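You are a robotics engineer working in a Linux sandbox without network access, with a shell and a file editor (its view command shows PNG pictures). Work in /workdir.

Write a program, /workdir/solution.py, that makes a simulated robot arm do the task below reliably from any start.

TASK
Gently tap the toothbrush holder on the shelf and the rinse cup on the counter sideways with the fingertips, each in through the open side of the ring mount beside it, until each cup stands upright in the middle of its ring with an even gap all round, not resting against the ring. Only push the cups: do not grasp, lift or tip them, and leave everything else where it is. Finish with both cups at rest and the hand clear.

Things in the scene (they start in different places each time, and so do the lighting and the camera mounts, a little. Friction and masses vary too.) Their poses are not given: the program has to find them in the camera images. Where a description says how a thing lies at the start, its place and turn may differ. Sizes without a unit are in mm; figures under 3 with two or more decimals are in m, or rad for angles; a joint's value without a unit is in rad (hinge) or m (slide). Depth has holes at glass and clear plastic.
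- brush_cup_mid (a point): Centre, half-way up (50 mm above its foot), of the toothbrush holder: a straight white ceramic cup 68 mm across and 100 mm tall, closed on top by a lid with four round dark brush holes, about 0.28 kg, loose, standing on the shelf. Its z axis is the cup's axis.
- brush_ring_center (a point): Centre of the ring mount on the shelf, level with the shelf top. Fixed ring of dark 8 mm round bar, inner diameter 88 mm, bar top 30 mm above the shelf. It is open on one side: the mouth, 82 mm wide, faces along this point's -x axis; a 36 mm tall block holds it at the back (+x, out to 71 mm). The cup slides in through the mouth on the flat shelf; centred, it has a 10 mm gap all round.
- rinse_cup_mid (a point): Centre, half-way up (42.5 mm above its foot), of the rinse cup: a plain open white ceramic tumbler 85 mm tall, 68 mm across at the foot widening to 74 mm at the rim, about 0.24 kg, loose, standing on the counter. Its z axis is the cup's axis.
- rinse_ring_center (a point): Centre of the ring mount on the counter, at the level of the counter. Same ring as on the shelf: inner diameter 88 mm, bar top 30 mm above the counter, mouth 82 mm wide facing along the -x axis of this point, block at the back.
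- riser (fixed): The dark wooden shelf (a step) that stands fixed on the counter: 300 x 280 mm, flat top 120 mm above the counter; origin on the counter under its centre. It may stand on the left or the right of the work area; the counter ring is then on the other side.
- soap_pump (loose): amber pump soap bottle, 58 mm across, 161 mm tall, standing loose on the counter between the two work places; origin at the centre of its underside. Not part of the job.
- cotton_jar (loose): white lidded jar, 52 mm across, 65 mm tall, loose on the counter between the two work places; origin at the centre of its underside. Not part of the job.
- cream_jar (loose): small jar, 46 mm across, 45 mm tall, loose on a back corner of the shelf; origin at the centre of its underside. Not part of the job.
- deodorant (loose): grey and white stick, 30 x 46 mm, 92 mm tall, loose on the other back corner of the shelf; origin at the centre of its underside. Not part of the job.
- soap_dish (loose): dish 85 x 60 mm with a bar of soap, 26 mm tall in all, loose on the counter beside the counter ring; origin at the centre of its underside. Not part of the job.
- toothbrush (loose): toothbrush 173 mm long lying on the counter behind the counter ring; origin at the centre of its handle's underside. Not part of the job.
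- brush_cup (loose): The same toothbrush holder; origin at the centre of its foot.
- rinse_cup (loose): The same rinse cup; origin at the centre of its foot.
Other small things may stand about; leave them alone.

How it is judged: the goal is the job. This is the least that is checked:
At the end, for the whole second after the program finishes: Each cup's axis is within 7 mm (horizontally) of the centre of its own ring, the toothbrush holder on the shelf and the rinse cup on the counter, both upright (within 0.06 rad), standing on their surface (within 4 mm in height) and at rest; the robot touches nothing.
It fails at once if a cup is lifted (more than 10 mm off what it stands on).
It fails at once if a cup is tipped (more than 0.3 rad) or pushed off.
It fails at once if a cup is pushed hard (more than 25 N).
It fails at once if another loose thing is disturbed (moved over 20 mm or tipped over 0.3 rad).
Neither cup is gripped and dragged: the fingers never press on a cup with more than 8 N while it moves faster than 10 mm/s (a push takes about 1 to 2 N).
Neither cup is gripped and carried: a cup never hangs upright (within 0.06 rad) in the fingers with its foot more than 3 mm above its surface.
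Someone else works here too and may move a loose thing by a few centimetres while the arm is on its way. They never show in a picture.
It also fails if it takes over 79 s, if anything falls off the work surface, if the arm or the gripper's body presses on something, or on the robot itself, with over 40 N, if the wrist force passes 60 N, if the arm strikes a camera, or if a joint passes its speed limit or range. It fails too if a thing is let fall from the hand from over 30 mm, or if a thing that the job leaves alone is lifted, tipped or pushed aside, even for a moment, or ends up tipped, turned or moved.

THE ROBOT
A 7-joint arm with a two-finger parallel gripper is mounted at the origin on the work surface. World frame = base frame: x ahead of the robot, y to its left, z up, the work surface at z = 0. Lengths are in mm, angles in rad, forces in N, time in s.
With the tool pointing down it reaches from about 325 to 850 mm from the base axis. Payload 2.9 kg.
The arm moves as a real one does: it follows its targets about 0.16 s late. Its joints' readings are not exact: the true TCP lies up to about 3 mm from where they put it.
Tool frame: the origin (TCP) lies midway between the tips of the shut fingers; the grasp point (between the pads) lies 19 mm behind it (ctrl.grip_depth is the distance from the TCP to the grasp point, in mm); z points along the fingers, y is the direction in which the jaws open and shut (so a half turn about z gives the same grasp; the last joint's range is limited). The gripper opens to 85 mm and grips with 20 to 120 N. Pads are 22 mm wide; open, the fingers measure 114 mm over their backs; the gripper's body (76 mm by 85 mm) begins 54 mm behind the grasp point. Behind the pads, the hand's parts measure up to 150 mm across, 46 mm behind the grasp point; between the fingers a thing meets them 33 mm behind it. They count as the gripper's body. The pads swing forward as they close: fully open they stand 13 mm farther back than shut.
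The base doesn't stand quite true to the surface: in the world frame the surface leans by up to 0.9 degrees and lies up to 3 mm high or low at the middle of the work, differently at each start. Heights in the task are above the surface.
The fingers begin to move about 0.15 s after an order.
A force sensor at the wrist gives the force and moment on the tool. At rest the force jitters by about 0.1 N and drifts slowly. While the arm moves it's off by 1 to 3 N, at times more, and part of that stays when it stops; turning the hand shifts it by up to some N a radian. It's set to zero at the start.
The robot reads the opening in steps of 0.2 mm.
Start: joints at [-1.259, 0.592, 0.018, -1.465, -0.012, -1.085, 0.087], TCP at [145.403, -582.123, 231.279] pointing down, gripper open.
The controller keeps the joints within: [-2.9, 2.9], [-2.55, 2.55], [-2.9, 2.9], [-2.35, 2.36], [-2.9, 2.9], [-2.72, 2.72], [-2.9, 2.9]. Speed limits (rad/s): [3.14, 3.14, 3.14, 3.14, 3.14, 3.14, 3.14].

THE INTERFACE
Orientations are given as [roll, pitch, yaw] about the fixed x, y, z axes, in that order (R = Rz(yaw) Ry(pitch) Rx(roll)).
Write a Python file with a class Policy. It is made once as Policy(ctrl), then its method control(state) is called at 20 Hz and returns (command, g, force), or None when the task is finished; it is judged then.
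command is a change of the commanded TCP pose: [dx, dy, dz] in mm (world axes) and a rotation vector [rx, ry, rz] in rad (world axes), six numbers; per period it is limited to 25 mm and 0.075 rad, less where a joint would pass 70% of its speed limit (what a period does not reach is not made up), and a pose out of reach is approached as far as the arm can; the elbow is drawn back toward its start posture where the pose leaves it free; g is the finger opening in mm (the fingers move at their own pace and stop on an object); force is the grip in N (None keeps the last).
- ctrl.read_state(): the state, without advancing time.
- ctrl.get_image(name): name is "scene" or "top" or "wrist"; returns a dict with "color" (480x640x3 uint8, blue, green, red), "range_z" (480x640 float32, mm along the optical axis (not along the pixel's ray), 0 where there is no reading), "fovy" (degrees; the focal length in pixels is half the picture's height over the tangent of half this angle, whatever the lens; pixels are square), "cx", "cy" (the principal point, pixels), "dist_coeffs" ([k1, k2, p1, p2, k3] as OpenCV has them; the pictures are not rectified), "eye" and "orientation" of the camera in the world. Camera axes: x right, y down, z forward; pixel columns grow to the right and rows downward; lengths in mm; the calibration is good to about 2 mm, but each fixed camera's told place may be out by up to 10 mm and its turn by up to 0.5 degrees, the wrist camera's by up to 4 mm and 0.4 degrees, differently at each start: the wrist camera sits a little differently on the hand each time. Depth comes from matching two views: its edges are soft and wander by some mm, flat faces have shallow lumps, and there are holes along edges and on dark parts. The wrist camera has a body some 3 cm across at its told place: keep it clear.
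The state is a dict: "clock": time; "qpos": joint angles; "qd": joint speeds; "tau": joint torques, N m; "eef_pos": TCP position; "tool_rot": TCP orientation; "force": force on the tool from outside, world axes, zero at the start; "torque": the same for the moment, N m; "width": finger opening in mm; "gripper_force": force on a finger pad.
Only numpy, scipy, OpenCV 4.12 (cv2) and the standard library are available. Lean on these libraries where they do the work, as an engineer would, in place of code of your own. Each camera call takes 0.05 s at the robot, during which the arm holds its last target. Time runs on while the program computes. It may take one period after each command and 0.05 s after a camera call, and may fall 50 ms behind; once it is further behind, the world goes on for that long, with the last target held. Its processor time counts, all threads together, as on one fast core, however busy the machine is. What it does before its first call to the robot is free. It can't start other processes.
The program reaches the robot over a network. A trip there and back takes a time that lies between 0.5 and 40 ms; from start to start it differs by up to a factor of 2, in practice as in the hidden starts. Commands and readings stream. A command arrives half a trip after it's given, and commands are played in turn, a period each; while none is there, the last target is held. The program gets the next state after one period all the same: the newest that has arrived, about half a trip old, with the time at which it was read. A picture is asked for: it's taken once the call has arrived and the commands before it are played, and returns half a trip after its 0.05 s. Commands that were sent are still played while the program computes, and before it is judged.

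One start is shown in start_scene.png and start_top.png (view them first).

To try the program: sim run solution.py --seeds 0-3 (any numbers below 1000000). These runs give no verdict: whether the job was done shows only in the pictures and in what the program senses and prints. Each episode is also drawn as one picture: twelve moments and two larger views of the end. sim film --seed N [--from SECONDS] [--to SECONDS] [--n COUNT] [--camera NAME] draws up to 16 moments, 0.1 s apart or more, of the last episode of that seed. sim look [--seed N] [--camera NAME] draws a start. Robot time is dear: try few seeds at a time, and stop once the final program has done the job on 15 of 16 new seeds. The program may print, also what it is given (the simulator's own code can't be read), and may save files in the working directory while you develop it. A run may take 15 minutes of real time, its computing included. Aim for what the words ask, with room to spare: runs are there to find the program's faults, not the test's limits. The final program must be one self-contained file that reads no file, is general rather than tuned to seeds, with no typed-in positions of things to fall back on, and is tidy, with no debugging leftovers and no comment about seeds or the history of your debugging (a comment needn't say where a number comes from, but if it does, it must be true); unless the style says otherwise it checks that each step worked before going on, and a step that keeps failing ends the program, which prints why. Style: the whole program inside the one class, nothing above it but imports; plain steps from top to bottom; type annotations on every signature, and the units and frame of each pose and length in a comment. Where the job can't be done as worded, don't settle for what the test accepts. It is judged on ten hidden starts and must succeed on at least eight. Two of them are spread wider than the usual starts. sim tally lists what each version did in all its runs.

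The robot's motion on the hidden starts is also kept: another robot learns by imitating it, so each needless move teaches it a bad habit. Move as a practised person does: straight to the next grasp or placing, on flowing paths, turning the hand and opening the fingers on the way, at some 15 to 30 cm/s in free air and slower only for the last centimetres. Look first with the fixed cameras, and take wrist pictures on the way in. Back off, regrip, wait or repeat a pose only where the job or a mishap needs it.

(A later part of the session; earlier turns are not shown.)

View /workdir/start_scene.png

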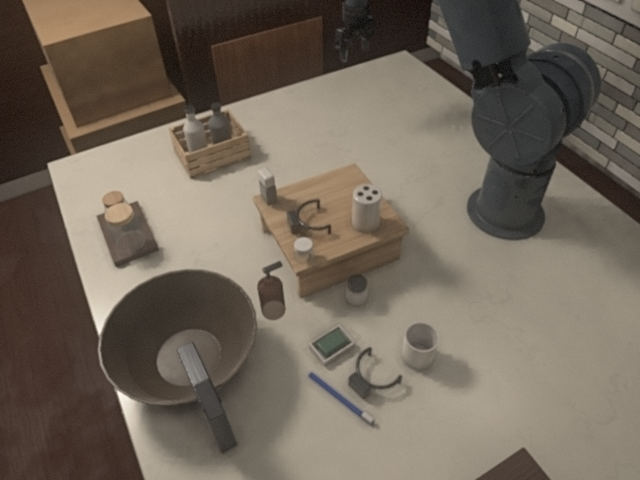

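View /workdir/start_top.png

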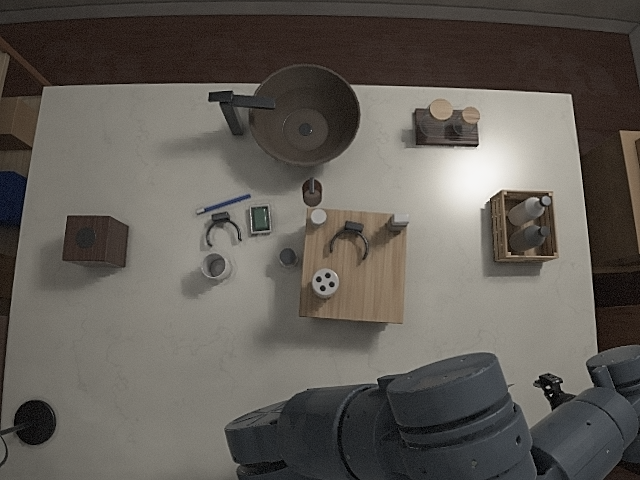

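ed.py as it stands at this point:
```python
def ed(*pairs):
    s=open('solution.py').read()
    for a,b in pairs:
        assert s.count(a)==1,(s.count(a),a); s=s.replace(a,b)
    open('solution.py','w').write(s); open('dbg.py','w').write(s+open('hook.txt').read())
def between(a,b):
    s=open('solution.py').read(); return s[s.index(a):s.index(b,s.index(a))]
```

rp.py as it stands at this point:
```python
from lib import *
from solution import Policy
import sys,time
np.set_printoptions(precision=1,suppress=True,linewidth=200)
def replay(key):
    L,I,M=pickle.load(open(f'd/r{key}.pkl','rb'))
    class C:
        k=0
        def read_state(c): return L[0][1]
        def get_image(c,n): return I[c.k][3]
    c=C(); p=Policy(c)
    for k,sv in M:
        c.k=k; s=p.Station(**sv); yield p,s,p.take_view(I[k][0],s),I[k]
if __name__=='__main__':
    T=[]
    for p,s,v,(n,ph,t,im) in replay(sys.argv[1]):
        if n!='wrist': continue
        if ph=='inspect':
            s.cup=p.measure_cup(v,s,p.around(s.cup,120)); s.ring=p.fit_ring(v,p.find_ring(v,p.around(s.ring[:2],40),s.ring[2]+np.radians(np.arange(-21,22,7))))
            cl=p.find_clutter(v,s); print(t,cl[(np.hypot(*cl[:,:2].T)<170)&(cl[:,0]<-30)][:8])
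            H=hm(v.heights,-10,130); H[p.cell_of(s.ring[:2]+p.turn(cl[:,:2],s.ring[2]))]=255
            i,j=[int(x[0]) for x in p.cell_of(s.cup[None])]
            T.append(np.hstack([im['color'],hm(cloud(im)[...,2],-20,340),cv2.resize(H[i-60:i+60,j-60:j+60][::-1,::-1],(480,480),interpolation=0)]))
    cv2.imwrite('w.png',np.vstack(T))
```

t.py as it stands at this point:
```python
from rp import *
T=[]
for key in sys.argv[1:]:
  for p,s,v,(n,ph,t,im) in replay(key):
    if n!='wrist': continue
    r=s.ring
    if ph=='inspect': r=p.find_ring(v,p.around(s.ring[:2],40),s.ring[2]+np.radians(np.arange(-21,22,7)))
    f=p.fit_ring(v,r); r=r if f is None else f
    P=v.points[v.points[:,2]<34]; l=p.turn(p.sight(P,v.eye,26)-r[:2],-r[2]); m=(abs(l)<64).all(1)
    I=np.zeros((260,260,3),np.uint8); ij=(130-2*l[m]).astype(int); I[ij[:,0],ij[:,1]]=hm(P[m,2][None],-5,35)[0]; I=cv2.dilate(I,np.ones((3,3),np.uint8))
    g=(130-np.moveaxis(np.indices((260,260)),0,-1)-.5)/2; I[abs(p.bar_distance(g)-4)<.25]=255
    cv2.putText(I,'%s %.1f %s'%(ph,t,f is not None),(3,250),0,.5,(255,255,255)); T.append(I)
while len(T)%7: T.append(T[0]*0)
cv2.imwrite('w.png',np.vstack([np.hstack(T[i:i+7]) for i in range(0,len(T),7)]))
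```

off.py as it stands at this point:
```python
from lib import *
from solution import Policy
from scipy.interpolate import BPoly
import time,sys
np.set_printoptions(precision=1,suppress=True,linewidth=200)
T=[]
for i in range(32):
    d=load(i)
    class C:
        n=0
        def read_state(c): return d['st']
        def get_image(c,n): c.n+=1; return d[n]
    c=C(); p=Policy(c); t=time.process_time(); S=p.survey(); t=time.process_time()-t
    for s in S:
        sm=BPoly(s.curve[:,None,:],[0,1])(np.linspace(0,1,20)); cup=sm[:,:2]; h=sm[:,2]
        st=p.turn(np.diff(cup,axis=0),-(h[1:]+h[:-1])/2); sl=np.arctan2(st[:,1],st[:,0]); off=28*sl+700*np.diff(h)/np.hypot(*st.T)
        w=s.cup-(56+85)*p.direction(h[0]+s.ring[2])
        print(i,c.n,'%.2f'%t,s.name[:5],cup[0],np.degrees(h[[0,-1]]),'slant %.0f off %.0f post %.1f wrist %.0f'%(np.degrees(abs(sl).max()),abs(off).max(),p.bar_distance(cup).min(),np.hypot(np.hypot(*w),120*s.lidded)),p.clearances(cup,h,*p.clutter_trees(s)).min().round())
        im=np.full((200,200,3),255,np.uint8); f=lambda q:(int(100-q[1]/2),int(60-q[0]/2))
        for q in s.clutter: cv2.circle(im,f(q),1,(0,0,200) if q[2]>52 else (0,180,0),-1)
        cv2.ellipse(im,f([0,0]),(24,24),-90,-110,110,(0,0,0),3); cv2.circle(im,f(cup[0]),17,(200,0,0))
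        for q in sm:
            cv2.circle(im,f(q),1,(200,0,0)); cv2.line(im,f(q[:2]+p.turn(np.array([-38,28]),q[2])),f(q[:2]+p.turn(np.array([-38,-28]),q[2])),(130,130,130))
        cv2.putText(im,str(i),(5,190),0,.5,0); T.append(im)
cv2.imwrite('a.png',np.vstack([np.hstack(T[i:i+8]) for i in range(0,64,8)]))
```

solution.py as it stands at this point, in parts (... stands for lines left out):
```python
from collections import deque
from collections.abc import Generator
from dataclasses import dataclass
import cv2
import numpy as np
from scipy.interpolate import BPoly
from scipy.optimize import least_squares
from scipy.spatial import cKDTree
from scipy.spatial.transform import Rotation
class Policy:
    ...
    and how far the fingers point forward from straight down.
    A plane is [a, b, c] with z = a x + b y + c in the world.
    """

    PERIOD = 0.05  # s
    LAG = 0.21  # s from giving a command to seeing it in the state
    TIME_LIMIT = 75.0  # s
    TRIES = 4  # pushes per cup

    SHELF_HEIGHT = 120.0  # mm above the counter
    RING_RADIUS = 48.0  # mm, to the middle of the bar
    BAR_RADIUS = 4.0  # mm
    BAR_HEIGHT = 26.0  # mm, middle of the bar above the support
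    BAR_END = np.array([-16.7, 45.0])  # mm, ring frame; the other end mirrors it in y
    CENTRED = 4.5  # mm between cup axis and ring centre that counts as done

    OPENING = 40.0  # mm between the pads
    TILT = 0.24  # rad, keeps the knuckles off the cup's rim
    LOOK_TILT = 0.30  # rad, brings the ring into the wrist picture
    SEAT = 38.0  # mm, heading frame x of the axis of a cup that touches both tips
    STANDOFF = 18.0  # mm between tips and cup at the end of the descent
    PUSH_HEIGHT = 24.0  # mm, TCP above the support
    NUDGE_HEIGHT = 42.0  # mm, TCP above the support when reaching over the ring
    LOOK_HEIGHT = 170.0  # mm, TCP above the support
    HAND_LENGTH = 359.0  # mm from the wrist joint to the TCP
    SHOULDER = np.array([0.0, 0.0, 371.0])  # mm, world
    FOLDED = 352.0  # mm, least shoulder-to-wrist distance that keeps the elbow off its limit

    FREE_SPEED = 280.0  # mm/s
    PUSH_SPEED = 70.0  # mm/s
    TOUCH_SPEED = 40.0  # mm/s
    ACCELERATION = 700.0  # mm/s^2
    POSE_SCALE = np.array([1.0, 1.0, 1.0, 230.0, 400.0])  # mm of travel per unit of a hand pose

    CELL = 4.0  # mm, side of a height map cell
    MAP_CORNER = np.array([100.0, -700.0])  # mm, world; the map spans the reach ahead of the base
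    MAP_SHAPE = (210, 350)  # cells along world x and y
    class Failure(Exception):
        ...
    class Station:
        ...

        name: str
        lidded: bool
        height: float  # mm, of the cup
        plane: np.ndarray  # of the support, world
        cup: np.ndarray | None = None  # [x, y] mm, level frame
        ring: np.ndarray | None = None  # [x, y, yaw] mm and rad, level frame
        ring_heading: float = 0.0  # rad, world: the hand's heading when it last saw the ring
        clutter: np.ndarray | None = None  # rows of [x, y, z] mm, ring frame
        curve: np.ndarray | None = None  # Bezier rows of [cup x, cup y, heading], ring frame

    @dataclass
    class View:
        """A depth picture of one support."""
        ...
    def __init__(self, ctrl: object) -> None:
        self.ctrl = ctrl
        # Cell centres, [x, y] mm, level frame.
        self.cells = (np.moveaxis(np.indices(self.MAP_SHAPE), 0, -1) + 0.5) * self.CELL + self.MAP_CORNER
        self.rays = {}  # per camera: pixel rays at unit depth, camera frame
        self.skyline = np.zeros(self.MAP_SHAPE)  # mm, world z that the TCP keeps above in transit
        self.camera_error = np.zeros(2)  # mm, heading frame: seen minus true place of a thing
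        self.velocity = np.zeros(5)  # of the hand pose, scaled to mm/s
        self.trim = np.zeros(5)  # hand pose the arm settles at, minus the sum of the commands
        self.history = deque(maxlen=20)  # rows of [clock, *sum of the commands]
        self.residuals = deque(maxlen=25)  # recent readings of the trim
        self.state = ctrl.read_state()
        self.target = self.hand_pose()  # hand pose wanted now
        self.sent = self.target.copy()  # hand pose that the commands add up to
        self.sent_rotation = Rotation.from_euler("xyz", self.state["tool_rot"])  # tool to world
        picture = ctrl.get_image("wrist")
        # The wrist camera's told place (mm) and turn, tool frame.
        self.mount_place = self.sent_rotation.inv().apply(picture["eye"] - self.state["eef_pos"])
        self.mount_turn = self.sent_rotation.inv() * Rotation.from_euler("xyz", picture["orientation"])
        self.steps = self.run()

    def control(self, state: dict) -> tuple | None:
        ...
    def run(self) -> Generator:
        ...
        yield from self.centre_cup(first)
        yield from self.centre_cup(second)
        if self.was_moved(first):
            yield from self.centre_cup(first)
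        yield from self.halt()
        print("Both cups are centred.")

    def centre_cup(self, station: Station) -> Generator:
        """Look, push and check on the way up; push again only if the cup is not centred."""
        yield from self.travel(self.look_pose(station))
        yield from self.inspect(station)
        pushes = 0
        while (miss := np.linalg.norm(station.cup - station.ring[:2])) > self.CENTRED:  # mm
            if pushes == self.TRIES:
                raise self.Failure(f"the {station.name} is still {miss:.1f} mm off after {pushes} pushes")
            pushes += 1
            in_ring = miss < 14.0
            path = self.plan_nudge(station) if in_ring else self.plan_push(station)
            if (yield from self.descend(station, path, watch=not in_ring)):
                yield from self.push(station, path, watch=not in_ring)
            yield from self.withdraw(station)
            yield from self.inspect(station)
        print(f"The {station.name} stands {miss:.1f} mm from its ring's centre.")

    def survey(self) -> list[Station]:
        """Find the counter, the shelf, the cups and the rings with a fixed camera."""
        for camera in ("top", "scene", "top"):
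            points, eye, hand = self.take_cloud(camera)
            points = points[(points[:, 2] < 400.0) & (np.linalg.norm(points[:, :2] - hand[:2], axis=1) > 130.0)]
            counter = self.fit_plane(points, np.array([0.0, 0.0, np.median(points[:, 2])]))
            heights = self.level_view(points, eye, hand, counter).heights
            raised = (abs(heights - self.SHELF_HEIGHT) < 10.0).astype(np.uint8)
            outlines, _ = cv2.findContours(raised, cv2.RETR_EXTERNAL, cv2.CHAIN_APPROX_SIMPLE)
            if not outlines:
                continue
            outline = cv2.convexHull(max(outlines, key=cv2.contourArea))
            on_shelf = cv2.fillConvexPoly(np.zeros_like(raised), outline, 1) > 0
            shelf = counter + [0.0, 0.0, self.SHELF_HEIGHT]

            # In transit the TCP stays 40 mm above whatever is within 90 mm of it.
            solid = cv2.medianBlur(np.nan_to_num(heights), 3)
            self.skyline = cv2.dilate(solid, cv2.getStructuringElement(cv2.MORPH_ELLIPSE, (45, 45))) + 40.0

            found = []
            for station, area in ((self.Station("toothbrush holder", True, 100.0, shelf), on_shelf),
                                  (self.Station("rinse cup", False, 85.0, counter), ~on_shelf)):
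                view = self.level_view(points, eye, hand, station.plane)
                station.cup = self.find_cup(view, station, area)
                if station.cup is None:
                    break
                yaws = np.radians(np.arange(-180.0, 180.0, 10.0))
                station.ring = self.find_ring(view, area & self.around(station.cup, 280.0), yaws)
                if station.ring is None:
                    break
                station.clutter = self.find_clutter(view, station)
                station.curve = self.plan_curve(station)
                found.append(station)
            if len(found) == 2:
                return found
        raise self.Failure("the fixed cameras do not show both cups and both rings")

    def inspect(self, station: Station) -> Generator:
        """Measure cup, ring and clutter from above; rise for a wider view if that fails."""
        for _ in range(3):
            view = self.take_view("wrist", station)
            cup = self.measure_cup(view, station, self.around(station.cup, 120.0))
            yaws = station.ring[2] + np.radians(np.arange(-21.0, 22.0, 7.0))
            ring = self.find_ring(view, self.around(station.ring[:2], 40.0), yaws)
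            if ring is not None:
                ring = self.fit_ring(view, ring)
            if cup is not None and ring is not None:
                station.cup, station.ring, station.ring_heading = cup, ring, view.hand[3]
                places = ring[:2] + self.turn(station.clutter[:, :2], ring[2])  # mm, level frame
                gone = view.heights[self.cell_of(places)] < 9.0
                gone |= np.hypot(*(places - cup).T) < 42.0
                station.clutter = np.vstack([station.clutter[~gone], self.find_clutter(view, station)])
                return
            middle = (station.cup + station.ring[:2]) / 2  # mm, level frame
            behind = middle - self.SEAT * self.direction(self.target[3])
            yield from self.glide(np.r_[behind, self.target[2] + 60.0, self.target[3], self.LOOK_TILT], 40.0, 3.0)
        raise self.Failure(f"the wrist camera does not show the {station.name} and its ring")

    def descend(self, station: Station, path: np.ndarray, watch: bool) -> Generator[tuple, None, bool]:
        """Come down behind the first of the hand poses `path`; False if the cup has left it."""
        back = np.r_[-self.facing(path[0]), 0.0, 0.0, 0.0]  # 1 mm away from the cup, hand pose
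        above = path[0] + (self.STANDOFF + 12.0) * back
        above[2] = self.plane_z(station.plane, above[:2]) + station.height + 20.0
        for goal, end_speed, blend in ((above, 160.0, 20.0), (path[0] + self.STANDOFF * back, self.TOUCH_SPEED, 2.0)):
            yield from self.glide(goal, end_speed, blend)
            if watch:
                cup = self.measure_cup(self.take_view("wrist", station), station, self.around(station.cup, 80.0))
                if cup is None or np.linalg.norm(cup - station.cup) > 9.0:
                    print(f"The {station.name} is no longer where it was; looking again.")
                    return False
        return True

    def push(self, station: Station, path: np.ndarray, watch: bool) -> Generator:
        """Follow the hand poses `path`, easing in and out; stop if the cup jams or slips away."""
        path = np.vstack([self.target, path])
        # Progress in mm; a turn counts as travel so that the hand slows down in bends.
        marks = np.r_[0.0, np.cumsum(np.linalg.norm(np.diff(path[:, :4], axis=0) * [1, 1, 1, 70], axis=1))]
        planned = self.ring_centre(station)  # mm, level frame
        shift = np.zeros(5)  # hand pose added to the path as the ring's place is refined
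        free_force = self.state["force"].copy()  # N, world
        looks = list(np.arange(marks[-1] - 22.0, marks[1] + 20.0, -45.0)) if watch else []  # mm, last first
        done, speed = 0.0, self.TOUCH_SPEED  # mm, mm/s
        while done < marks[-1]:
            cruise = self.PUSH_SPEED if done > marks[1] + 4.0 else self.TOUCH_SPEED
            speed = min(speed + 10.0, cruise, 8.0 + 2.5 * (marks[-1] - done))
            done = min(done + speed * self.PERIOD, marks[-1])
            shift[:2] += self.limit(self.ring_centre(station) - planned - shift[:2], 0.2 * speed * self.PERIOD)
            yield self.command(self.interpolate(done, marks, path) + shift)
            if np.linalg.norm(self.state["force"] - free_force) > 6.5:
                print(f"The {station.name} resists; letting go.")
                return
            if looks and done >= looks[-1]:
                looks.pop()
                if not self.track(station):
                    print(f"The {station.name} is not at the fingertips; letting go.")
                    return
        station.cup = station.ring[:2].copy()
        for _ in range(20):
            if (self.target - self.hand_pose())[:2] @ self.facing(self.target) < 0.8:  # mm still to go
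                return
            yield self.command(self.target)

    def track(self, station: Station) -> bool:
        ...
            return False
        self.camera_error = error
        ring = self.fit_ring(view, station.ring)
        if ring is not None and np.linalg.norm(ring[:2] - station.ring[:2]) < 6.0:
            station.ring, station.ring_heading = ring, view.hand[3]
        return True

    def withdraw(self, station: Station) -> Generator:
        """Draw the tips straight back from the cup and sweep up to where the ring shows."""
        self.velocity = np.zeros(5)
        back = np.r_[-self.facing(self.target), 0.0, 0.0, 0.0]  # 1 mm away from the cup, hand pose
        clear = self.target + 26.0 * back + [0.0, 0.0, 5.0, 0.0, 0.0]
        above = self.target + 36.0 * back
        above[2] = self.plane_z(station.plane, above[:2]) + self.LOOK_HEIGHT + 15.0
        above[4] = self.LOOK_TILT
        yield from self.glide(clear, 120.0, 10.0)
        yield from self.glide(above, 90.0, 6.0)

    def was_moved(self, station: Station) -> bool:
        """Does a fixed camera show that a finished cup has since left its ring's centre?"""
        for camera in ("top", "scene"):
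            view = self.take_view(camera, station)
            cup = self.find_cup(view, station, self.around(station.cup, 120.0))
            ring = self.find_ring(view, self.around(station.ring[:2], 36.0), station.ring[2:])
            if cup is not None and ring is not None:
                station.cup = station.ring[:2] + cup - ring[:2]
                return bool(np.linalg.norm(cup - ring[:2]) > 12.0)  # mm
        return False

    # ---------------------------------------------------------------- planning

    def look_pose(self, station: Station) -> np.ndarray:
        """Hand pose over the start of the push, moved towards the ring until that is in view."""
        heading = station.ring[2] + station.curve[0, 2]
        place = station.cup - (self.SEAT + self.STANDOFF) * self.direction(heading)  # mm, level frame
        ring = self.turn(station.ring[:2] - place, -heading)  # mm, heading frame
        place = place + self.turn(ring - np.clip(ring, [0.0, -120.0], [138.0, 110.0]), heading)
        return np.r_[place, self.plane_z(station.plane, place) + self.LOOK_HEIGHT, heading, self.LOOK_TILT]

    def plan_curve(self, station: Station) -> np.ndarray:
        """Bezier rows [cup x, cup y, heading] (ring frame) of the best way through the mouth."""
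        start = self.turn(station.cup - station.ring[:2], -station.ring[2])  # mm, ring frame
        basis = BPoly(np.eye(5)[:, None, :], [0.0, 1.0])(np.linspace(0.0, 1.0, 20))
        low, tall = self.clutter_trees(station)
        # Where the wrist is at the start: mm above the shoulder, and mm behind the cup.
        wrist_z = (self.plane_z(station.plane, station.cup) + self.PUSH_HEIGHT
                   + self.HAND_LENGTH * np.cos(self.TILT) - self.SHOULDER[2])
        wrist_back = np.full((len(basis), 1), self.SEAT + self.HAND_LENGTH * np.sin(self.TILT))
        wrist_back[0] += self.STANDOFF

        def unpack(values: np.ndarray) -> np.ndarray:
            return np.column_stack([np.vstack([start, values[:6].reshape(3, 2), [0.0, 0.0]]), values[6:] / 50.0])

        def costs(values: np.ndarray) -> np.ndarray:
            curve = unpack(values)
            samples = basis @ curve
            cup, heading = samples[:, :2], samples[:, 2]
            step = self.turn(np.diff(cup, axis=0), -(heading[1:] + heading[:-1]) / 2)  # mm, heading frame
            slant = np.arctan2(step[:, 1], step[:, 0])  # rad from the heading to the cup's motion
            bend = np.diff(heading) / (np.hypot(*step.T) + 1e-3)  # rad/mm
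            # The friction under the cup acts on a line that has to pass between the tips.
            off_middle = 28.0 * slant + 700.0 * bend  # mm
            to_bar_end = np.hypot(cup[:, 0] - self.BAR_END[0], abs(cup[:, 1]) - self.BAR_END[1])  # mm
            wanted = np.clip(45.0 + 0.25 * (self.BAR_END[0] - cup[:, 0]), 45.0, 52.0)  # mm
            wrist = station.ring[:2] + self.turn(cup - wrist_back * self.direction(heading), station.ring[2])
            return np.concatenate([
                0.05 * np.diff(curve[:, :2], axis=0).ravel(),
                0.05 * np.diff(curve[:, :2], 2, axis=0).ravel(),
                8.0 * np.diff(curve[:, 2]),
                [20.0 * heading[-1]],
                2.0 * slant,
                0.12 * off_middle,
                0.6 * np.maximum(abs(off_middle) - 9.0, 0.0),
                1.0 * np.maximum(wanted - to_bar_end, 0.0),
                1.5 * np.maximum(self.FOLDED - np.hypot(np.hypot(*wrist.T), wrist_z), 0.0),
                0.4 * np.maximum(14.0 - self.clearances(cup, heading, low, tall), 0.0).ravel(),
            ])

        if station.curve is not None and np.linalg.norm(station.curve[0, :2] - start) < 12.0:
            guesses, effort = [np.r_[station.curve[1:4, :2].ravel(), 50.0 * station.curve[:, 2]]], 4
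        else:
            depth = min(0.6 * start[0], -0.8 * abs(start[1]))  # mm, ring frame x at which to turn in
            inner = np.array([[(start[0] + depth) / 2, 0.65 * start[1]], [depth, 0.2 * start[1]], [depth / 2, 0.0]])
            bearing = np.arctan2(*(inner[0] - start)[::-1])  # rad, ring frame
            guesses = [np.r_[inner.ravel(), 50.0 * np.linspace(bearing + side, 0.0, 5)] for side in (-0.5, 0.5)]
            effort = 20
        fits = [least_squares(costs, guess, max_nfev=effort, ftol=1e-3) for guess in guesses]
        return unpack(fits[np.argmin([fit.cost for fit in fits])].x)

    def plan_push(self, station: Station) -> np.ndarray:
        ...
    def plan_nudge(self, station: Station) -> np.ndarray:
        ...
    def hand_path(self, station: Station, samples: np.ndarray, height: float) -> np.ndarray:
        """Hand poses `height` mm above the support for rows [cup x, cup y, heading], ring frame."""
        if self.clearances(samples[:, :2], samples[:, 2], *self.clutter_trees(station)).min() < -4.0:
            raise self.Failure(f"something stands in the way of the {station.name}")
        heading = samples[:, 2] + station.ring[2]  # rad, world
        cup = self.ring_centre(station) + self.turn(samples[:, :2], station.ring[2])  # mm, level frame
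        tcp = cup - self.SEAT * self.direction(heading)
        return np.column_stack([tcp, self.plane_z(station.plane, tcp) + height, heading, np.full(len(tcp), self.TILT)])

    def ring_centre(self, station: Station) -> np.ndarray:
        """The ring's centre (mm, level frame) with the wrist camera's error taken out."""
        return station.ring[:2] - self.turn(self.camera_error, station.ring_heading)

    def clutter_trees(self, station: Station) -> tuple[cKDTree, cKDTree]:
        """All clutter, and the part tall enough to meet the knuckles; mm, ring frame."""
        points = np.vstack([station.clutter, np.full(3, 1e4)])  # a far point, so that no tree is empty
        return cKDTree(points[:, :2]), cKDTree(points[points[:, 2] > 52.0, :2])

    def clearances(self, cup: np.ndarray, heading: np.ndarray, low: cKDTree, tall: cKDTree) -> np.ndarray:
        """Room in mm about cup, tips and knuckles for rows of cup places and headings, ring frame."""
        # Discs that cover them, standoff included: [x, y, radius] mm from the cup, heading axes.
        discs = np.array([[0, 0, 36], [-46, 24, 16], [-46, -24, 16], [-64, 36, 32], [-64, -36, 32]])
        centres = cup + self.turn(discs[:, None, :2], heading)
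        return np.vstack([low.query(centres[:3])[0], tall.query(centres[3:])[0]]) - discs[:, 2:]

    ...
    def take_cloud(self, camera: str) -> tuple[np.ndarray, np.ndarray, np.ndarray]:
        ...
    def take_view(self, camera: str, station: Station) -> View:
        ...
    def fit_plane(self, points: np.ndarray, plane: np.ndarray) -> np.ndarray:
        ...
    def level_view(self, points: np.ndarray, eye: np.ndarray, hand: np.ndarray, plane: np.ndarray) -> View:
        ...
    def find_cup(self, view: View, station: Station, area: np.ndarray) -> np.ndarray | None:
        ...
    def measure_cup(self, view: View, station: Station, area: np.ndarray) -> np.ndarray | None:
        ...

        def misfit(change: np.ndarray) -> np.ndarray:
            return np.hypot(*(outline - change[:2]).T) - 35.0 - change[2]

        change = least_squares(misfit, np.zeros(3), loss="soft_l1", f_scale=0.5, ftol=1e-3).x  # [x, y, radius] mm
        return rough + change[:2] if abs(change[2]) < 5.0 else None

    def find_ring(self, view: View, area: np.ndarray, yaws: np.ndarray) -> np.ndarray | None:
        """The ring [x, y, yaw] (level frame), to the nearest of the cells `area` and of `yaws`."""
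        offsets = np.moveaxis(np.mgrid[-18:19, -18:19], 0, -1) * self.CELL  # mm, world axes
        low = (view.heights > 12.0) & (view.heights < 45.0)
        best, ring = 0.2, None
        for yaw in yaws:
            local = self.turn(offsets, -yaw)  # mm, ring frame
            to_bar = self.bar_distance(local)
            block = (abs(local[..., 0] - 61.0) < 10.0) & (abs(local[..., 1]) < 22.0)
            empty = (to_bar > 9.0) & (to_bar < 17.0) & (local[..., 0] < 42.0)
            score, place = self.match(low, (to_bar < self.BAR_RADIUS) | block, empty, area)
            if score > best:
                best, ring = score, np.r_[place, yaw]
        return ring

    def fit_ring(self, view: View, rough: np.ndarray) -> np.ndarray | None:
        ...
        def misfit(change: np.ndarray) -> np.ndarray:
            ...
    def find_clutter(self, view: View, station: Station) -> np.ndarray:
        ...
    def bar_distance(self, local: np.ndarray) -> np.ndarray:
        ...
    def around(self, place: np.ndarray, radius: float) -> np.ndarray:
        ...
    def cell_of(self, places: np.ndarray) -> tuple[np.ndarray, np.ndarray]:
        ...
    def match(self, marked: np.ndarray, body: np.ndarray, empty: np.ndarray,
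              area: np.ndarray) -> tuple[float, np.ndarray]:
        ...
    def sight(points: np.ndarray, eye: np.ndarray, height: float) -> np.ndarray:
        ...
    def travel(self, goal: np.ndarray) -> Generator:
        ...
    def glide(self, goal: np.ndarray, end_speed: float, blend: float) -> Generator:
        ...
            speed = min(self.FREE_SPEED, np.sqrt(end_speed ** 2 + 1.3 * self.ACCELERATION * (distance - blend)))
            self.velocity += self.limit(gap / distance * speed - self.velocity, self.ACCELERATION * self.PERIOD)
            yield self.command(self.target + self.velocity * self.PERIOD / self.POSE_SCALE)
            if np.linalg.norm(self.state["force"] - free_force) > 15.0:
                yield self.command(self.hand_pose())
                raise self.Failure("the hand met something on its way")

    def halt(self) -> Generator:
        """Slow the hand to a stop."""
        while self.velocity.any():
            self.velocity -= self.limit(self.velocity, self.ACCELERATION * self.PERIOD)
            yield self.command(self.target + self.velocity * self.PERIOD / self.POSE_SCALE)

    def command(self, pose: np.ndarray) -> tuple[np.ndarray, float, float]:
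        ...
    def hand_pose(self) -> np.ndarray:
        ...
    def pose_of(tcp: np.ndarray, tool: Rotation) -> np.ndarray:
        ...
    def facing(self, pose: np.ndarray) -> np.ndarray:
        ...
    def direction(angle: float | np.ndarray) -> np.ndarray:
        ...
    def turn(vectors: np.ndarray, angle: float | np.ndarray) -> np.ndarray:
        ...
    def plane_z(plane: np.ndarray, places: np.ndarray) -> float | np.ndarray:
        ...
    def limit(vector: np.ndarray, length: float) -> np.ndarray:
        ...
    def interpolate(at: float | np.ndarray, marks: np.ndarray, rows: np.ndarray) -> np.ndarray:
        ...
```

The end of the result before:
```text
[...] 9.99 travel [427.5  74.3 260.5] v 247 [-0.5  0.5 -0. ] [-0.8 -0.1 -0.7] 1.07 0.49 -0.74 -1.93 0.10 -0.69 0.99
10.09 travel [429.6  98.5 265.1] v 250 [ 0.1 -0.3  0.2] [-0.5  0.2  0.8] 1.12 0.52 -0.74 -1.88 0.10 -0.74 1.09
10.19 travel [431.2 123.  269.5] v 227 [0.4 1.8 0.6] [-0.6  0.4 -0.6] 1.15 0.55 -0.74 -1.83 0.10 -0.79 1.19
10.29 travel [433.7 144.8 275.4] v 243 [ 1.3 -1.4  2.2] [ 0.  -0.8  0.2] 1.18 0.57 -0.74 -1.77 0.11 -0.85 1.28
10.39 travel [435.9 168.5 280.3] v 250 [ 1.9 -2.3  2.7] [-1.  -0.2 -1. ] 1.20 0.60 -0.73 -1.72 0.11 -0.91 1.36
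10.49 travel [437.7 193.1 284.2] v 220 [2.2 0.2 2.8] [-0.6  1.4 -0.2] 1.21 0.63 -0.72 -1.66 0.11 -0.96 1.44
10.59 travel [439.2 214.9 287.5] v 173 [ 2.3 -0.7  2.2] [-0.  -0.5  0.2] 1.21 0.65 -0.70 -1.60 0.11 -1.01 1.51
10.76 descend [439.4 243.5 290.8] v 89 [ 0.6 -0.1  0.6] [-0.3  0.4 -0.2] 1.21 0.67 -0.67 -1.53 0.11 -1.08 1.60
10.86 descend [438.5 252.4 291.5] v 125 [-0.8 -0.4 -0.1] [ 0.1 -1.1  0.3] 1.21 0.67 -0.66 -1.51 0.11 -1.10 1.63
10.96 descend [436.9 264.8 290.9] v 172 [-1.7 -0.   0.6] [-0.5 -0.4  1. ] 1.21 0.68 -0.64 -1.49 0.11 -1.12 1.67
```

```bash
cd /workdir; cat > e4.py <<'E'
from ed import *
ed(
(between('    def centre_cup','    def survey'),'''    def centre_cup(self, station: Station) -> Generator:
        """Look, push and check on the way up; push again only if the cup is not centred."""
        yield from self.travel(self.look_pose(station))
        yield from self.inspect(station)
        tries = 0
        while (miss := np.linalg.norm(station.cup - station.ring[:2])) > self.CENTRED:  # mm
            if tries == self.TRIES:
                raise self.Failure(f"the {station.name} is still {miss:.1f} mm off after {tries} tries")
            tries += 1
            outside = miss > self.INSIDE
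            path = self.plan_push(station) if outside else self.plan_nudge(station)
            if (yield from self.descend(station, path, watch=outside)):
                yield from self.push(station, path, watch=outside)
                yield from self.withdraw(station, self.LOOK_HEIGHT + 15.0)
                yield from self.inspect(station)
        print(f"The {station.name} stands {miss:.1f} mm from its ring's centre.")

'''),
('TRIES = 4  # pushes per cup','TRIES = 5  # per cup'),
('''    CENTRED = 4.5  # mm between cup axis and ring centre that counts as done
''','''    CENTRED = 4.5  # mm from cup axis to ring centre that counts as done
    INSIDE = 14.0  # mm from cup axis to ring centre that counts as through the mouth
'''),
(between('    def descend','    def push('),'''    def descend(self, station: Station, path: np.ndarray, watch: bool) -> Generator[tuple, None, bool]:
        """Come down behind the first of the hand poses `path`.

        False if the cup turns out to have been moved; the hand is then above its rim.
        """
        back = np.r_[-self.facing(path[0]), 0.0, 0.0, 0.0]  # 1 mm away from the cup, hand pose
        low = path[0] + self.STANDOFF * back
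        above = low + 12.0 * back
        above[2] = self.plane_z(station.plane, above[:2]) + station.height + 22.0
        yield from self.glide(above, 160.0, 20.0)
        if watch and not self.cup_stayed(station):
            return False
        yield from self.await_arm()
        yield from self.glide(low, self.TOUCH_SPEED, 2.0)
        if watch and not self.cup_stayed(station):
            yield from self.withdraw(station, station.height + 35.0)
            return False
        yield from self.await_arm()
        return True

    def cup_stayed(self, station: Station) -> bool:
        """Is the cup still where the push was planned from? If not, note its new place."""
        cup = self.measure_cup(self.take_view("wrist", station), station, self.around(station.cup, 100.0))
        if cup is not None and np.linalg.norm(cup - station.cup) < 8.0:  # mm
            return True
        print(f"The {station.name} is no longer where it was.")
        if cup is not None:
            station.cup = cup
        return False

'''),
('''                yield from self.inspect(station)
        print(f"The {station.name} stands''','''                yield from self.inspect(station)
            elif np.array_equal(station.cup, planned_from):  # gone from the close view
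                yield from self.step_back(station)
                yield from self.inspect(station)
        print(f"The {station.name} stands'''),
('''            outside = miss > self.INSIDE
''','''            outside, planned_from = miss > self.INSIDE, station.cup
'''),
(between('            middle = (station.cup + station.ring[:2]) / 2','    def descend'),'''            yield from self.step_back(station)
        raise self.Failure(f"the wrist camera does not show the {station.name} and its ring")

    def step_back(self, station: Station) -> Generator:
        """Rise for a wider view, with the wrist camera between cup and ring."""
        place = (station.cup + station.ring[:2]) / 2 - 70.0 * self.direction(self.target[3])  # mm, level frame
        z = max(self.target[2], self.plane_z(station.plane, place) + self.LOOK_HEIGHT) + 50.0  # mm, world
        yield from self.glide(self.within_reach(np.r_[place, z, self.target[3], self.LOOK_TILT]), 20.0, 2.0)

'''),
('''    def withdraw(self, station: Station) -> Generator:
        """Draw the tips straight back from the cup and sweep up to where the ring shows."""''','''    def withdraw(self, station: Station, height: float) -> Generator:
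        """Draw the tips straight back from the cup and sweep up to `height` mm above the support."""'''),
('+ self.LOOK_HEIGHT + 15.0\n        above[4] = self.LOOK_TILT\n','+ height\n        above[4] = self.LOOK_TILT if above[4] > 0.0 else 0.0\n'),
('self.glide(above, 90.0, 6.0)','self.glide(self.within_reach(above), 90.0, 6.0)'),
(between('    def was_moved','    # ---------------------------------------------------------------- planning'),'''    def was_moved(self, station: Station) -> bool:
        """Does the survey camera show that a finished cup has since left its ring?"""
        view = self.take_view(self.survey_camera, station)
        cup = self.find_cup(view, station, self.around(station.surveyed_ring, 120.0))
        if cup is None or np.linalg.norm(cup - station.surveyed_ring) < self.INSIDE:
            return False
        print(f"The {station.name} has been moved out of its ring.")
        station.cup = station.ring[:2] + cup - station.surveyed_ring
        station.curve = self.plan_curve(station)
        return True

'''),
('''        ring_heading: float''','''        surveyed_ring: np.ndarray | None = None  # [x, y] mm, level frame, as the survey camera has it
        ring_heading: float'''),
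('''                station.clutter = self.find_clutter(view, station)
''','''                station.surveyed_ring = station.ring[:2]
                station.clutter = self.find_clutter(view, station)
'''),
('''                return found
''','''                self.survey_camera = camera
                return found
'''),
('''        self.rays = {}''','''        self.survey_camera = "top"
        self.rays = {}'''),
('280.0), yaws)','280.0), yaws, 0.45)'),('40.0), yaws)','40.0), yaws, 0.12)'),
('yaws: np.ndarray) ->','yaws: np.ndarray, least_score: float) ->'),('best, ring = 0.2, None','best, ring = least_score, None'),
('[138.0, 110.0]','[155.0, 110.0]'),
('''        return np.r_[place, self.plane_z(station.plane, place) + self.LOOK_HEIGHT, heading, self.LOOK_TILT]
''','''        z = self.plane_z(station.plane, place) + self.LOOK_HEIGHT  # mm, world
        return self.within_reach(np.r_[place, z, heading, self.LOOK_TILT])

    def within_reach(self, pose: np.ndarray) -> np.ndarray:
        """A free-air hand pose, moved to or from the base if the elbow could not make it."""
        lean = np.r_[np.sin(pose[4]) * self.direction(pose[3]), -np.cos(pose[4])]  # along the fingers, world
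        wrist = pose[:3] - self.HAND_LENGTH * lean - self.SHOULDER  # mm from the shoulder, world axes
        reach = np.clip(np.linalg.norm(wrist), self.FOLDED, self.STRETCHED)  # mm
        shift = wrist[:2] * (np.sqrt(reach ** 2 - wrist[2] ** 2) / np.hypot(*wrist[:2]) - 1.0)  # mm, world
        return pose + np.r_[shift, 0.0, 0.0, 0.0]
'''),
('''    FOLDED = 352.0  # mm, least shoulder-to-wrist distance that keeps the elbow off its limit
''','''    FOLDED = 345.0  # mm, least shoulder-to-wrist distance that keeps the elbow off its limit
    STRETCHED = 838.0  # mm, greatest such distance that keeps the elbow bent
    TWIST = 2.6  # rad, how far the hand may face away from the arm's own bearing
'''),
('TILT = 0.24','TILT = 0.23'),
('''            to_bar_end = np.hypot(cup[:, 0] - self.BAR_END[0], abs(cup[:, 1]) - self.BAR_END[1])  # mm
            wanted = np.clip(45.0 + 0.25 * (self.BAR_END[0] - cup[:, 0]), 45.0, 52.0)  # mm
''','''            room = np.clip(45.0 + 0.25 * (np.hypot(*cup.T) - 17.0), 45.0, 52.0)  # mm wanted from cup axis to bar
'''),
(between('            return np.concatenate([\n','        if station.curve is not None'),'''            twist = heading + station.ring[2] - np.arctan2(wrist[:, 1], wrist[:, 0])  # rad
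            return np.concatenate([
                0.05 * np.diff(curve[:, :2], axis=0).ravel(),  # short
                0.05 * np.diff(curve[:, :2], 2, axis=0).ravel(),  # smooth
                8.0 * np.diff(curve[:, 2]),  # little turning
                [20.0 * heading[-1]],  # ending square to the mouth
                2.0 * slant,  # pushing straight ahead
                0.12 * off_middle,  # on both tips
                0.6 * np.maximum(abs(off_middle) - 9.0, 0.0),
                1.0 * np.maximum(room - self.bar_distance(cup), 0.0),  # clear of the ring
                0.4 * np.maximum(14.0 - self.clearances(cup, heading, low, tall), 0.0).ravel(),  # and of clutter
                1.5 * np.maximum(self.FOLDED - np.hypot(np.hypot(*wrist.T), wrist_z), 0.0),  # within reach
                1.5 * np.maximum(np.hypot(np.hypot(*wrist.T), wrist_z + descent) - self.STRETCHED, 0.0),
                100.0 * np.maximum(abs(twist) - self.TWIST, 0.0),
            ])

'''),
(between('        # Where the wrist is at the start','        def unpack'),'''        # The wrist: mm above the shoulder, and mm behind the cup. The first sample includes the descent.
        wrist_z = (self.plane_z(station.plane, station.cup) + self.PUSH_HEIGHT
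                   + self.HAND_LENGTH * np.cos(self.TILT) - self.SHOULDER[2])
        first = np.arange(len(basis)) == 0
        wrist_back = (self.SEAT + self.HAND_LENGTH * np.sin(self.TILT) + self.STANDOFF * first)[:, None]
        descent = station.height * first  # mm

'''),
('low, tall = self.clutter_trees(station)','low, tall = self.clutter_trees(station, self.PUSH_HEIGHT)'),
('*self.clutter_trees(station))','*self.clutter_trees(station, height))'),
(between('    def clutter_trees','    def clearances'),'''    def clutter_trees(self, station: Station, height: float) -> tuple[cKDTree, cKDTree]:
        """Clutter (mm, ring frame) that the tips, and that the knuckles, meet with the TCP `height` mm up."""
        points = np.vstack([station.clutter, np.full(3, 1e4)])  # a far point, so that no tree is empty
        return cKDTree(points[points[:, 2] > height - 15.0, :2]), cKDTree(points[points[:, 2] > height + 28.0, :2])

'''),
('''    def halt(self)''','''    def await_arm(self) -> Generator:
        """Wait only if the arm is more than 12 mm off its path."""
        for _ in range(60):
            if np.linalg.norm((self.residuals[-1] - self.trim)[:3]) < 12.0:
                return
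            self.velocity = np.zeros(5)
            yield self.command(self.target)
        raise self.Failure("the arm does not reach its pose behind the cup")

    def halt(self)'''),
)
E
sed -i 's/clutter_trees(n)/clutter_trees(n,h)/; s/def withdraw(s,n): s.ph=.withdraw.; yield from super().withdraw(n)/def withdraw(s,n,h): s.ph="withdraw"; yield from super().withdraw(n,h)/' hook.txt
python3 - <<'E'
s=open('/workdir/hook.txt').read()
s=s.replace("k=len(s.I); r=super().was_moved(n); print('recheck',len(s.I)-k,s.rel(n)); return r","r=super().was_moved(n); print('recheck',None if s.fc is None else s.fc-n.surveyed_ring); return r\n    def find_cup(s,*a): s.fc=super().find_cup(*a); return s.fc")
open('/workdir/hook.txt','w').write(s)
E
python3 e4.py; sed -i 's/clutter_trees(s)/clutter_trees(s,24)/' off.py; OMP_NUM_THREADS=1 python3 off.py | awk '$2!=2' 
cat > t.py <<'E'
from rp import *
import glob
from scipy.interpolate import BPoly
Ls=[pickle.load(open(f,'rb'))[0] for f in glob.glob('d/r*.pkl')]
for W in (3,8,15,25,40,60,100):
    E=[];A=[]
    for L in Ls:
        R=np.array([l[4] for l in L]); tr=np.zeros(5); T=[]
        for k in range(len(L)): tr=tr+.25*(np.median(R[max(0,k-W+1):k+1],0)-tr); T.append(tr)
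        for k in range(5,len(L)-1):
            if L[k][0]=='push':
                A.append(np.hypot(*(R[k]-T[k-4])[:2]))
                if L[k+1][0]!='push': E.append([np.hypot(*(R[j]-T[j-4])[:2]) for j in range(k-16,k+4,2)])
    print(W,'%.2f'%np.mean(A),np.percentile(A,95).round(1),np.mean(E,0),np.max(E,0))
d=load(0)
class C:
    def read_state(c): return d['st']
    def get_image(c,n): return d[n]
p=Policy(C())
for lid,r,yaw,rel in [(0,420,0,(-100,0)),(0,400,0,(-120,0)),(0,385,0,(-100,10)),(0,370,.3,(-100,30)),(1,400,0,(-80,0)),(1,370,0,(-130,0)),(1,350,0,(-130,60)),(1,720,.8,(-55,-100)),(1,750,.5,(-70,-100)),(1,600,1.1,(-40,-110)),(1,550,0,(-10,-100)),(1,550,0,(-56,-50)),(0,550,0,(-55,-30)),(0,550,0,(-40,10)),(0,550,0,(-18,4))]:
    cup=np.array([r,0.]); ring=np.r_[cup-p.turn(np.array(rel,float),yaw),yaw]
    s=p.Station('x',lid,100,np.array([0,0,120.*lid]),cup,ring,clutter=np.zeros((0,3))); s.curve=p.plan_curve(s)
    sm=BPoly(s.curve[:,None,:],[0,1])(np.linspace(0,1,20)); c=sm[:,:2]; h=sm[:,2]
    st=p.turn(np.diff(c,axis=0),-(h[1:]+h[:-1])/2); sl=np.arctan2(st[:,1],st[:,0]); off=28*sl+700*np.diff(h)/np.hypot(*st.T); w=s.cup-(56+82)*p.direction(h[0]+yaw)
    print(lid,r,yaw,rel,np.degrees(h[[0,-1]]),'slant %.0f off %.0f post %.1f wrist %.0f len %.0f'%(np.degrees(abs(sl).max()),abs(off).max(),p.bar_distance(c).min(),np.hypot(np.hypot(*w),120*lid),np.hypot(*st.T).sum()))
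E
python3 t.py
```

```text
3 1.71 4.8 [1.1 1.4 1.3 1.1 1.1 1.3 1.5 1.6 1.3 1.7] [4.4 2.9 3.4 2.6 2.3 2.3 3.7 4.7 4.3 3.5]
8 1.84 5.0 [1.1 1.3 1.4 1.4 1.3 1.4 1.7 1.9 1.6 1.6] [4.5 2.9 3.2 3.  3.  2.5 3.6 5.2 4.7 4.6]
15 1.87 5.1 [1.3 1.2 1.4 1.4 1.4 1.5 1.8 2.  1.8 1.5] [4.5 2.9 3.7 2.4 2.3 2.7 3.3 4.8 5.1 5. ]
25 1.86 5.2 [1.4 1.4 1.5 1.4 1.3 1.4 1.7 2.  1.9 1.5] [4.9 4.6 3.8 2.7 2.  2.8 3.1 4.4 5.1 5.2]
40 1.97 5.4 [1.3 1.2 1.4 1.3 1.2 1.3 1.6 1.9 1.8 1.5] [4.6 2.7 3.4 2.5 2.1 2.7 3.1 3.9 4.6 4.8]
60 2.08 5.2 [1.4 1.3 1.3 1.2 1.1 1.2 1.5 1.7 1.6 1.4] [4.2 2.4 3.4 2.5 2.  2.4 2.8 3.8 4.3 4.5]
100 2.09 5.2 [1.8 1.8 1.8 1.6 1.4 1.4 1.6 1.7 1.5 1.4] [4.2 3.9 4.3 3.6 3.4 2.9 2.5 3.7 2.8 3.1]
0 420 0 (-100, 0) [-47.7  -0.9] slant 33 off 25 post 44.3 wrist 343 len 101
0 400 0 (-120, 0) [56.1 -2. ] slant 47 off 30 post 43.7 wrist 343 len 120
0 385 0 (-100, 10) [-62.1  -9.3] slant 51 off 31 post 43.3 wrist 343 len 101
0 370 0.3 (-100, 30) [50.7  2.5] slant 69 off 40 post 44.0 wrist 343 len 106
1 400 0 (-80, 0) [-45.9  -1.5] slant 39 off 27 post 43.9 wrist 342 len 80
1 370 0 (-130, 0) [58.5 -1.9] slant 50 off 31 post 43.7 wrist 342 len 130
1 350 0 (-130, 60) [-66.7  -3.3] slant 27 off 16 post 44.0 wrist 343 len 148
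1 720 0.8 (-55, -100) [80.   1.6] slant 33 off 12 post 44.5 wrist 817 len 154
1 750 0.5 (-70, -100) [78.5  1.7] slant 28 off 9 post 44.4 wrist 811 len 153
1 600 1.1 (-40, -110) [81.7  1.2] slant 39 off 18 post 44.2 wrist 727 len 169
1 550 0 (-10, -100) [137.4   2.8] slant 34 off 10 post 44.2 wrist 669 len 191
1 550 0 (-56, -50) [93.4  1. ] slant 50 off 10 post 39.6 wrist 587 len 116
0 550 0 (-55, -30) [61.6  0.9] slant 54 off 11 post 41.1 wrist 499 len 82
0 550 0 (-40, 10) [-12.7  -0.5] slant 30 off 9 post 42.0 wrist 416 len 43
0 550 0 (-18, 4) [-6.  -0.6] slant 18 off 3 post 41.0 wrist 413 len 19
```

```bash
cd /workdir; cat > e5.py <<'E'
from ed import *
ed(
('''    NUDGE_HEIGHT =''','''    CLOSE_TILT = 0.12  # rad, near the base, where the arm cannot lean the hand as far
    CLOSE_HEIGHT = 37.0  # mm, TCP above the support at that tilt, so the knuckles pass over the rim
    NUDGE_HEIGHT ='''),
(between('        lean = np.r_[np.sin(pose[4])','        reach = np.clip'),'''        wrist = self.wrist_of(pose[:2], pose[2], pose[3], pose[4])
'''),
('''    def plan_curve(''','''    def wrist_of(self, tcp: np.ndarray, z: float, heading: float | np.ndarray, tilt: float) -> np.ndarray:
        """From shoulder to wrist (mm, world axes) for TCP places [x, y] at height z (mm, world)."""
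        place = tcp - self.HAND_LENGTH * np.sin(tilt) * self.direction(heading)
        rise = np.full_like(place[..., :1], z + self.HAND_LENGTH * np.cos(tilt) - self.SHOULDER_HEIGHT)
        return np.concatenate([place, rise], axis=-1)

    def reaches(self, station: Station, samples: np.ndarray) -> list[np.ndarray]:
        """Shoulder-to-wrist distances in mm for rows [cup x, cup y, heading] (ring frame).

        Given for the hand standing off the cup: leaning as usual, close to upright, and above the rim.
        """
        heading = samples[:, 2] + station.ring[2]  # rad, world
        cup = station.ring[:2] + self.turn(samples[:, :2], station.ring[2])  # mm, level frame
        tcp = cup - (self.SEAT + self.STANDOFF) * self.direction(heading)
        z = self.plane_z(station.plane, station.cup)  # mm, world
        return [np.linalg.norm(self.wrist_of(tcp, z + height, heading, tilt), axis=1)
                for height, tilt in ((self.PUSH_HEIGHT, self.TILT), (self.CLOSE_HEIGHT, self.CLOSE_TILT),
                                     (self.PUSH_HEIGHT + station.height, self.TILT))]

    def plan_curve('''),
('    SHOULDER = np.array([0.0, 0.0, 371.0])  # mm, world','    SHOULDER_HEIGHT = 371.0  # mm, world z; the shoulder is on the base axis'),
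(between('        # The wrist: mm above','        def unpack'),'\n'),
(between('            wrist = station.ring[:2] + self.turn(cup - wrist_back','            return np.concatenate([\n'),'''            leaning, upright, raised = self.reaches(station, samples)
            twist = heading + station.ring[2] - np.arctan2(station.cup[1], station.cup[0])  # rad
'''),
(between('                1.5 * np.maximum(self.FOLDED','                100.0 *'),'''                1.5 * np.maximum(self.FOLDED - upright, 0.0),  # within reach
                0.04 * np.maximum(self.FOLDED - leaning, 0.0),
                1.5 * np.maximum(raised - self.STRETCHED, 0.0),
'''),
('TWIST = 2.6  # rad, how far the hand may face away from the arm\'s own bearing','TWIST = 2.5  # rad, how far the hand may face away from the line from base to cup'),
('''        return np.column_stack([tcp, self.plane_z(station.plane, tcp) + height, heading, np.full(len(tcp), self.TILT)])
''','''        leaning, upright, _ = self.reaches(station, samples)
        close = np.clip((self.FOLDED - leaning) / np.maximum(upright - leaning, 1.0), 0.0, 1.0)  # 1 near the base
        z = self.plane_z(station.plane, tcp) + height + close * max(self.CLOSE_HEIGHT - height, 0.0)  # mm, world
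        return np.column_stack([tcp, z, heading, self.TILT + close * (self.CLOSE_TILT - self.TILT)])
'''),
('8.0 + 2.5 * (marks[-1] - done)','16.0 + 3.0 * (marks[-1] - done)'),
('deque(maxlen=25)','deque(maxlen=41)'),
('< 0.8:  # mm still','< 1.0:  # mm still'),
)
E
python3 e5.py; python3 t.py | tail -15
# forced upright hand
sed 's/close = np.clip(.*/close = np.ones(len(samples))/' dbg.py > inj1.py
# aim deliberately off on first push; fake a moved cup
cat dbg.py - > inj2.py <<'E'
B2=Policy
class Policy(B2):
    off=np.zeros(2)
    def centre_cup(s,n): s.n=0; yield from super().centre_cup(n)
    def plan_push(s,n):
        s.n+=1
        if s.n==1: n.cup=n.cup+[22,-20]
        p=super().plan_push(n); w=np.clip((np.arange(60)-48)/11,0,1)[:,None]
        p[:,:2]+=w*s.turn(np.array([7.5,1.] if n.lidded else [-3,6.]),n.ring[2]); return p
    def cup_stayed(s,n):
        if n.lidded and s.n==1 and s.target[2]>200: return True
        return super().cup_stayed(n)
E
sed -i 's/n.cup+\[22,-20\]/n.cup+[-22,-20]/' inj2.py
sim run inj1.py --seeds 12; sim run inj2.py --seeds 3
```

```text
0 420 0 (-100, 0) [34.6  1.6] slant 17 off 13 post 44.2 wrist 316 len 102
0 400 0 (-120, 0) [-49.   -3.2] slant 29 off 23 post 43.9 wrist 327 len 123
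0 385 0 (-100, 10) [-57.8  -5.3] slant 41 off 27 post 43.8 wrist 333 len 101
0 370 0.3 (-100, 30) [-84.  -16.4] slant 54 off 34 post 42.4 wrist 340 len 107
1 400 0 (-80, 0) [23.9  1.9] slant 15 off 12 post 44.6 wrist 304 len 80
1 370 0 (-130, 0) [-48.6  -1.6] slant 24 off 20 post 44.0 wrist 321 len 135
1 350 0 (-130, 60) [-61.   -1.6] slant 12 off 9 post 44.3 wrist 330 len 150
1 720 0.8 (-55, -100) [80.   1.5] slant 33 off 12 post 44.4 wrist 817 len 154
1 750 0.5 (-70, -100) [78.5  1.7] slant 28 off 9 post 44.4 wrist 811 len 153
1 600 1.1 (-40, -110) [82.   1.3] slant 39 off 18 post 44.3 wrist 727 len 169
1 550 0 (-10, -100) [137.4   2.8] slant 34 off 10 post 44.2 wrist 669 len 191
1 550 0 (-56, -50) [93.4  1. ] slant 50 off 10 post 39.6 wrist 587 len 116
0 550 0 (-55, -30) [61.6  0.9] slant 54 off 11 post 41.1 wrist 499 len 82
0 550 0 (-40, 10) [-12.7  -0.5] slant 30 off 9 post 42.0 wrist 416 len 43
0 550 0 (-18, 4) [-6.  -0.6] slant 18 off 3 post 41.0 wrist 413 len 19
seed 12: ran (16.36 s, 0.35 s of it while the program computed)
  peaks (forces smoothed over 0.04 s; joint_speed as a share of its limit): {'wrist_N': 2.18, 'joint_speed': 0.23}
  printed:
    2.8 inspect x1 [-107.7    3.4] -> [-103.3   16. ] ring [ 506.3 -172.   -14.7]
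       plan head [-19.1  -0.5] clear [ 54.5 109.7 113.  131.8 114.3]
         track [-74.9   3. ] cam [2.6 0.1] dring [ 1.2 -2.4 -2. ]
         track [-31.1  -1.7] cam [ 2.4 -0. ] dring [-0.2  0.7 -0. ]
       push F 3.4 pad 0.7 maxerr [4.4 2.5 5.2] enderr [-0.6  2.1] trim [-0.8 -0.8  0.4  0.1  0.1] roll 0.0
    7.9 inspect x1 [0. 0.] -> [-3.3  0.5] ring [ 507.7 -172.5  -16.8]
    The toothbrush holder stands 3.3 mm from its ring's centre.
    10.0 inspect x1 [-89.9 -19.9] -> [-86.9 -14.5] ring [544.2 297.3  -8.8]
       plan head [20.9  0.4] clear [ 47.3 102.   55.9 153.8 130.9]
         track [-71.3 -11.4] cam [ 3.4 -0.8] dring [ 1.9  0.2 -0.1]
         track [-32.5   2.5] cam [ 4.3 -0.4] dring [-0.9  0.1 -0. ]
       push F 3.4 pad 0.4 maxerr [3.  4.4 4.2] enderr [-1.  -0.8] trim [-0.7 -0.1  0.3 -0.1  0. ] roll 0.1
    14.7 inspect x1 [0. 0.] -> [-3.  -1.7] ring [545.4 298.   -8.5]
    The rinse cup stands 3.4 mm from its ring's centre.
    recheck [-4.  0.]
    Both cups are centred.
    KEY 26031 t 15.0417 qmax 1.26 0.84 0.34 2.31 0.40 1.08 1.01
seed 12 drawn, picture: /workdir/pics/film_42_12.png
1 run
seed 3: ran (28.17 s, 0.38 s of it while the program computed)
  peaks (forces smoothed over 0.04 s; joint_speed as a share of its limit): {'wrist_N': 2.87, 'joint_speed': 0.49}
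  printed:
    2.6 inspect x1 [-108.   16.] -> [-106.4   22.1] ring [ 549.3 -254.1  -18.9]
       plan head [ 3.7 -0.1] clear [ 76.7 121.4 123.3 155.2 122.9]
    The toothbrush holder is no longer where it was.
       plan head [-17.5  -0.2] clear [ 76.7 121.3 123.4 155.2 123. ]
         track [-68.1   5.8] cam [-0.4  0.6] dring [ 0.3 -2.4 -0.8]
         track [-23.4  -1. ] cam [-0.5  0.6] dring [ 0.   0.2 -0. ]
       push F 2.6 pad 0.6 maxerr [2.1 2.2 6.7] enderr [-0.4  0.4] trim [-1.1 -2.9  2.4 -0.2  0.4] roll 0.0
    10.2 inspect x1 [0. 0.] -> [6.5 1.8] ring [ 550.  -254.9  -20.3]
       plan head [-164.8 -164.8] clear [74.1 54.7 45.8 26.2 98.1]
       push F 1.9 pad 0.4 maxerr [3.2 2.3 3.3] enderr [ 0.5 -2.6] trim [ 0.9 -1.7  2.6  0.2  0.1] roll 0.1
    15.1 inspect x2 [0. 0.] -> [ 0.9 -3.2] ring [ 550.3 -253.4  -20. ]
    The toothbrush holder stands 3.4 mm from its ring's centre.
    17.2 inspect x1 [-100.   20.] -> [-97.1  12. ] ring [595.7 166.1  -4.8]
       plan head [7.6 0. ] clear [ 56.  108.7  65.6 136.3  64.9]
    The rinse cup is no longer where it was.
       plan head [-9.8 -0.2] clear [ 56.  108.8  65.8 146.9  75.1]
         track [-77.    2.9] cam [ 1.  -0.9] dring [ 0.8 -1.2  0.3]
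         track [-31.   -0.7] cam [ 1.2 -1. ] dring [ 0.3  0.2 -0. ]
       push F 3.1 pad 0.8 maxerr [2.6 4.  4. ] enderr [-0.7 -0.6] trim [-0.8 -3.5  2.  -0.1  0.4] roll 0.2
    23.0 inspect x1 [0. 0.] -> [-3.7  5.9] ring [595.7 166.3  -4.2]
       plan head [-57.9 -57.9] clear [ 75.6 146.9 135.  999.  999. ]
       push F 1.0 pad 0.2 maxerr [3.7 2.7 5.2] enderr [-2.1 -0.7] trim [ 0.7 -2.   3.7 -0.3  0.5] roll 0.2
    26.6 inspect x1 [0. 0.] -> [-1.7 -0.6] ring [596.1 168.1  -4.2]
    The rinse cup stands 1.8 mm from its ring's centre.
    recheck [ 0. -4.]
    Both cups are centred.
    KEY 27372 t 26.8583 qmax 1.26 1.00 0.41 2.28 0.33 1.59 1.74
seed 3 drawn, picture: /workdir/pics/film_43_3.png
1 run
```

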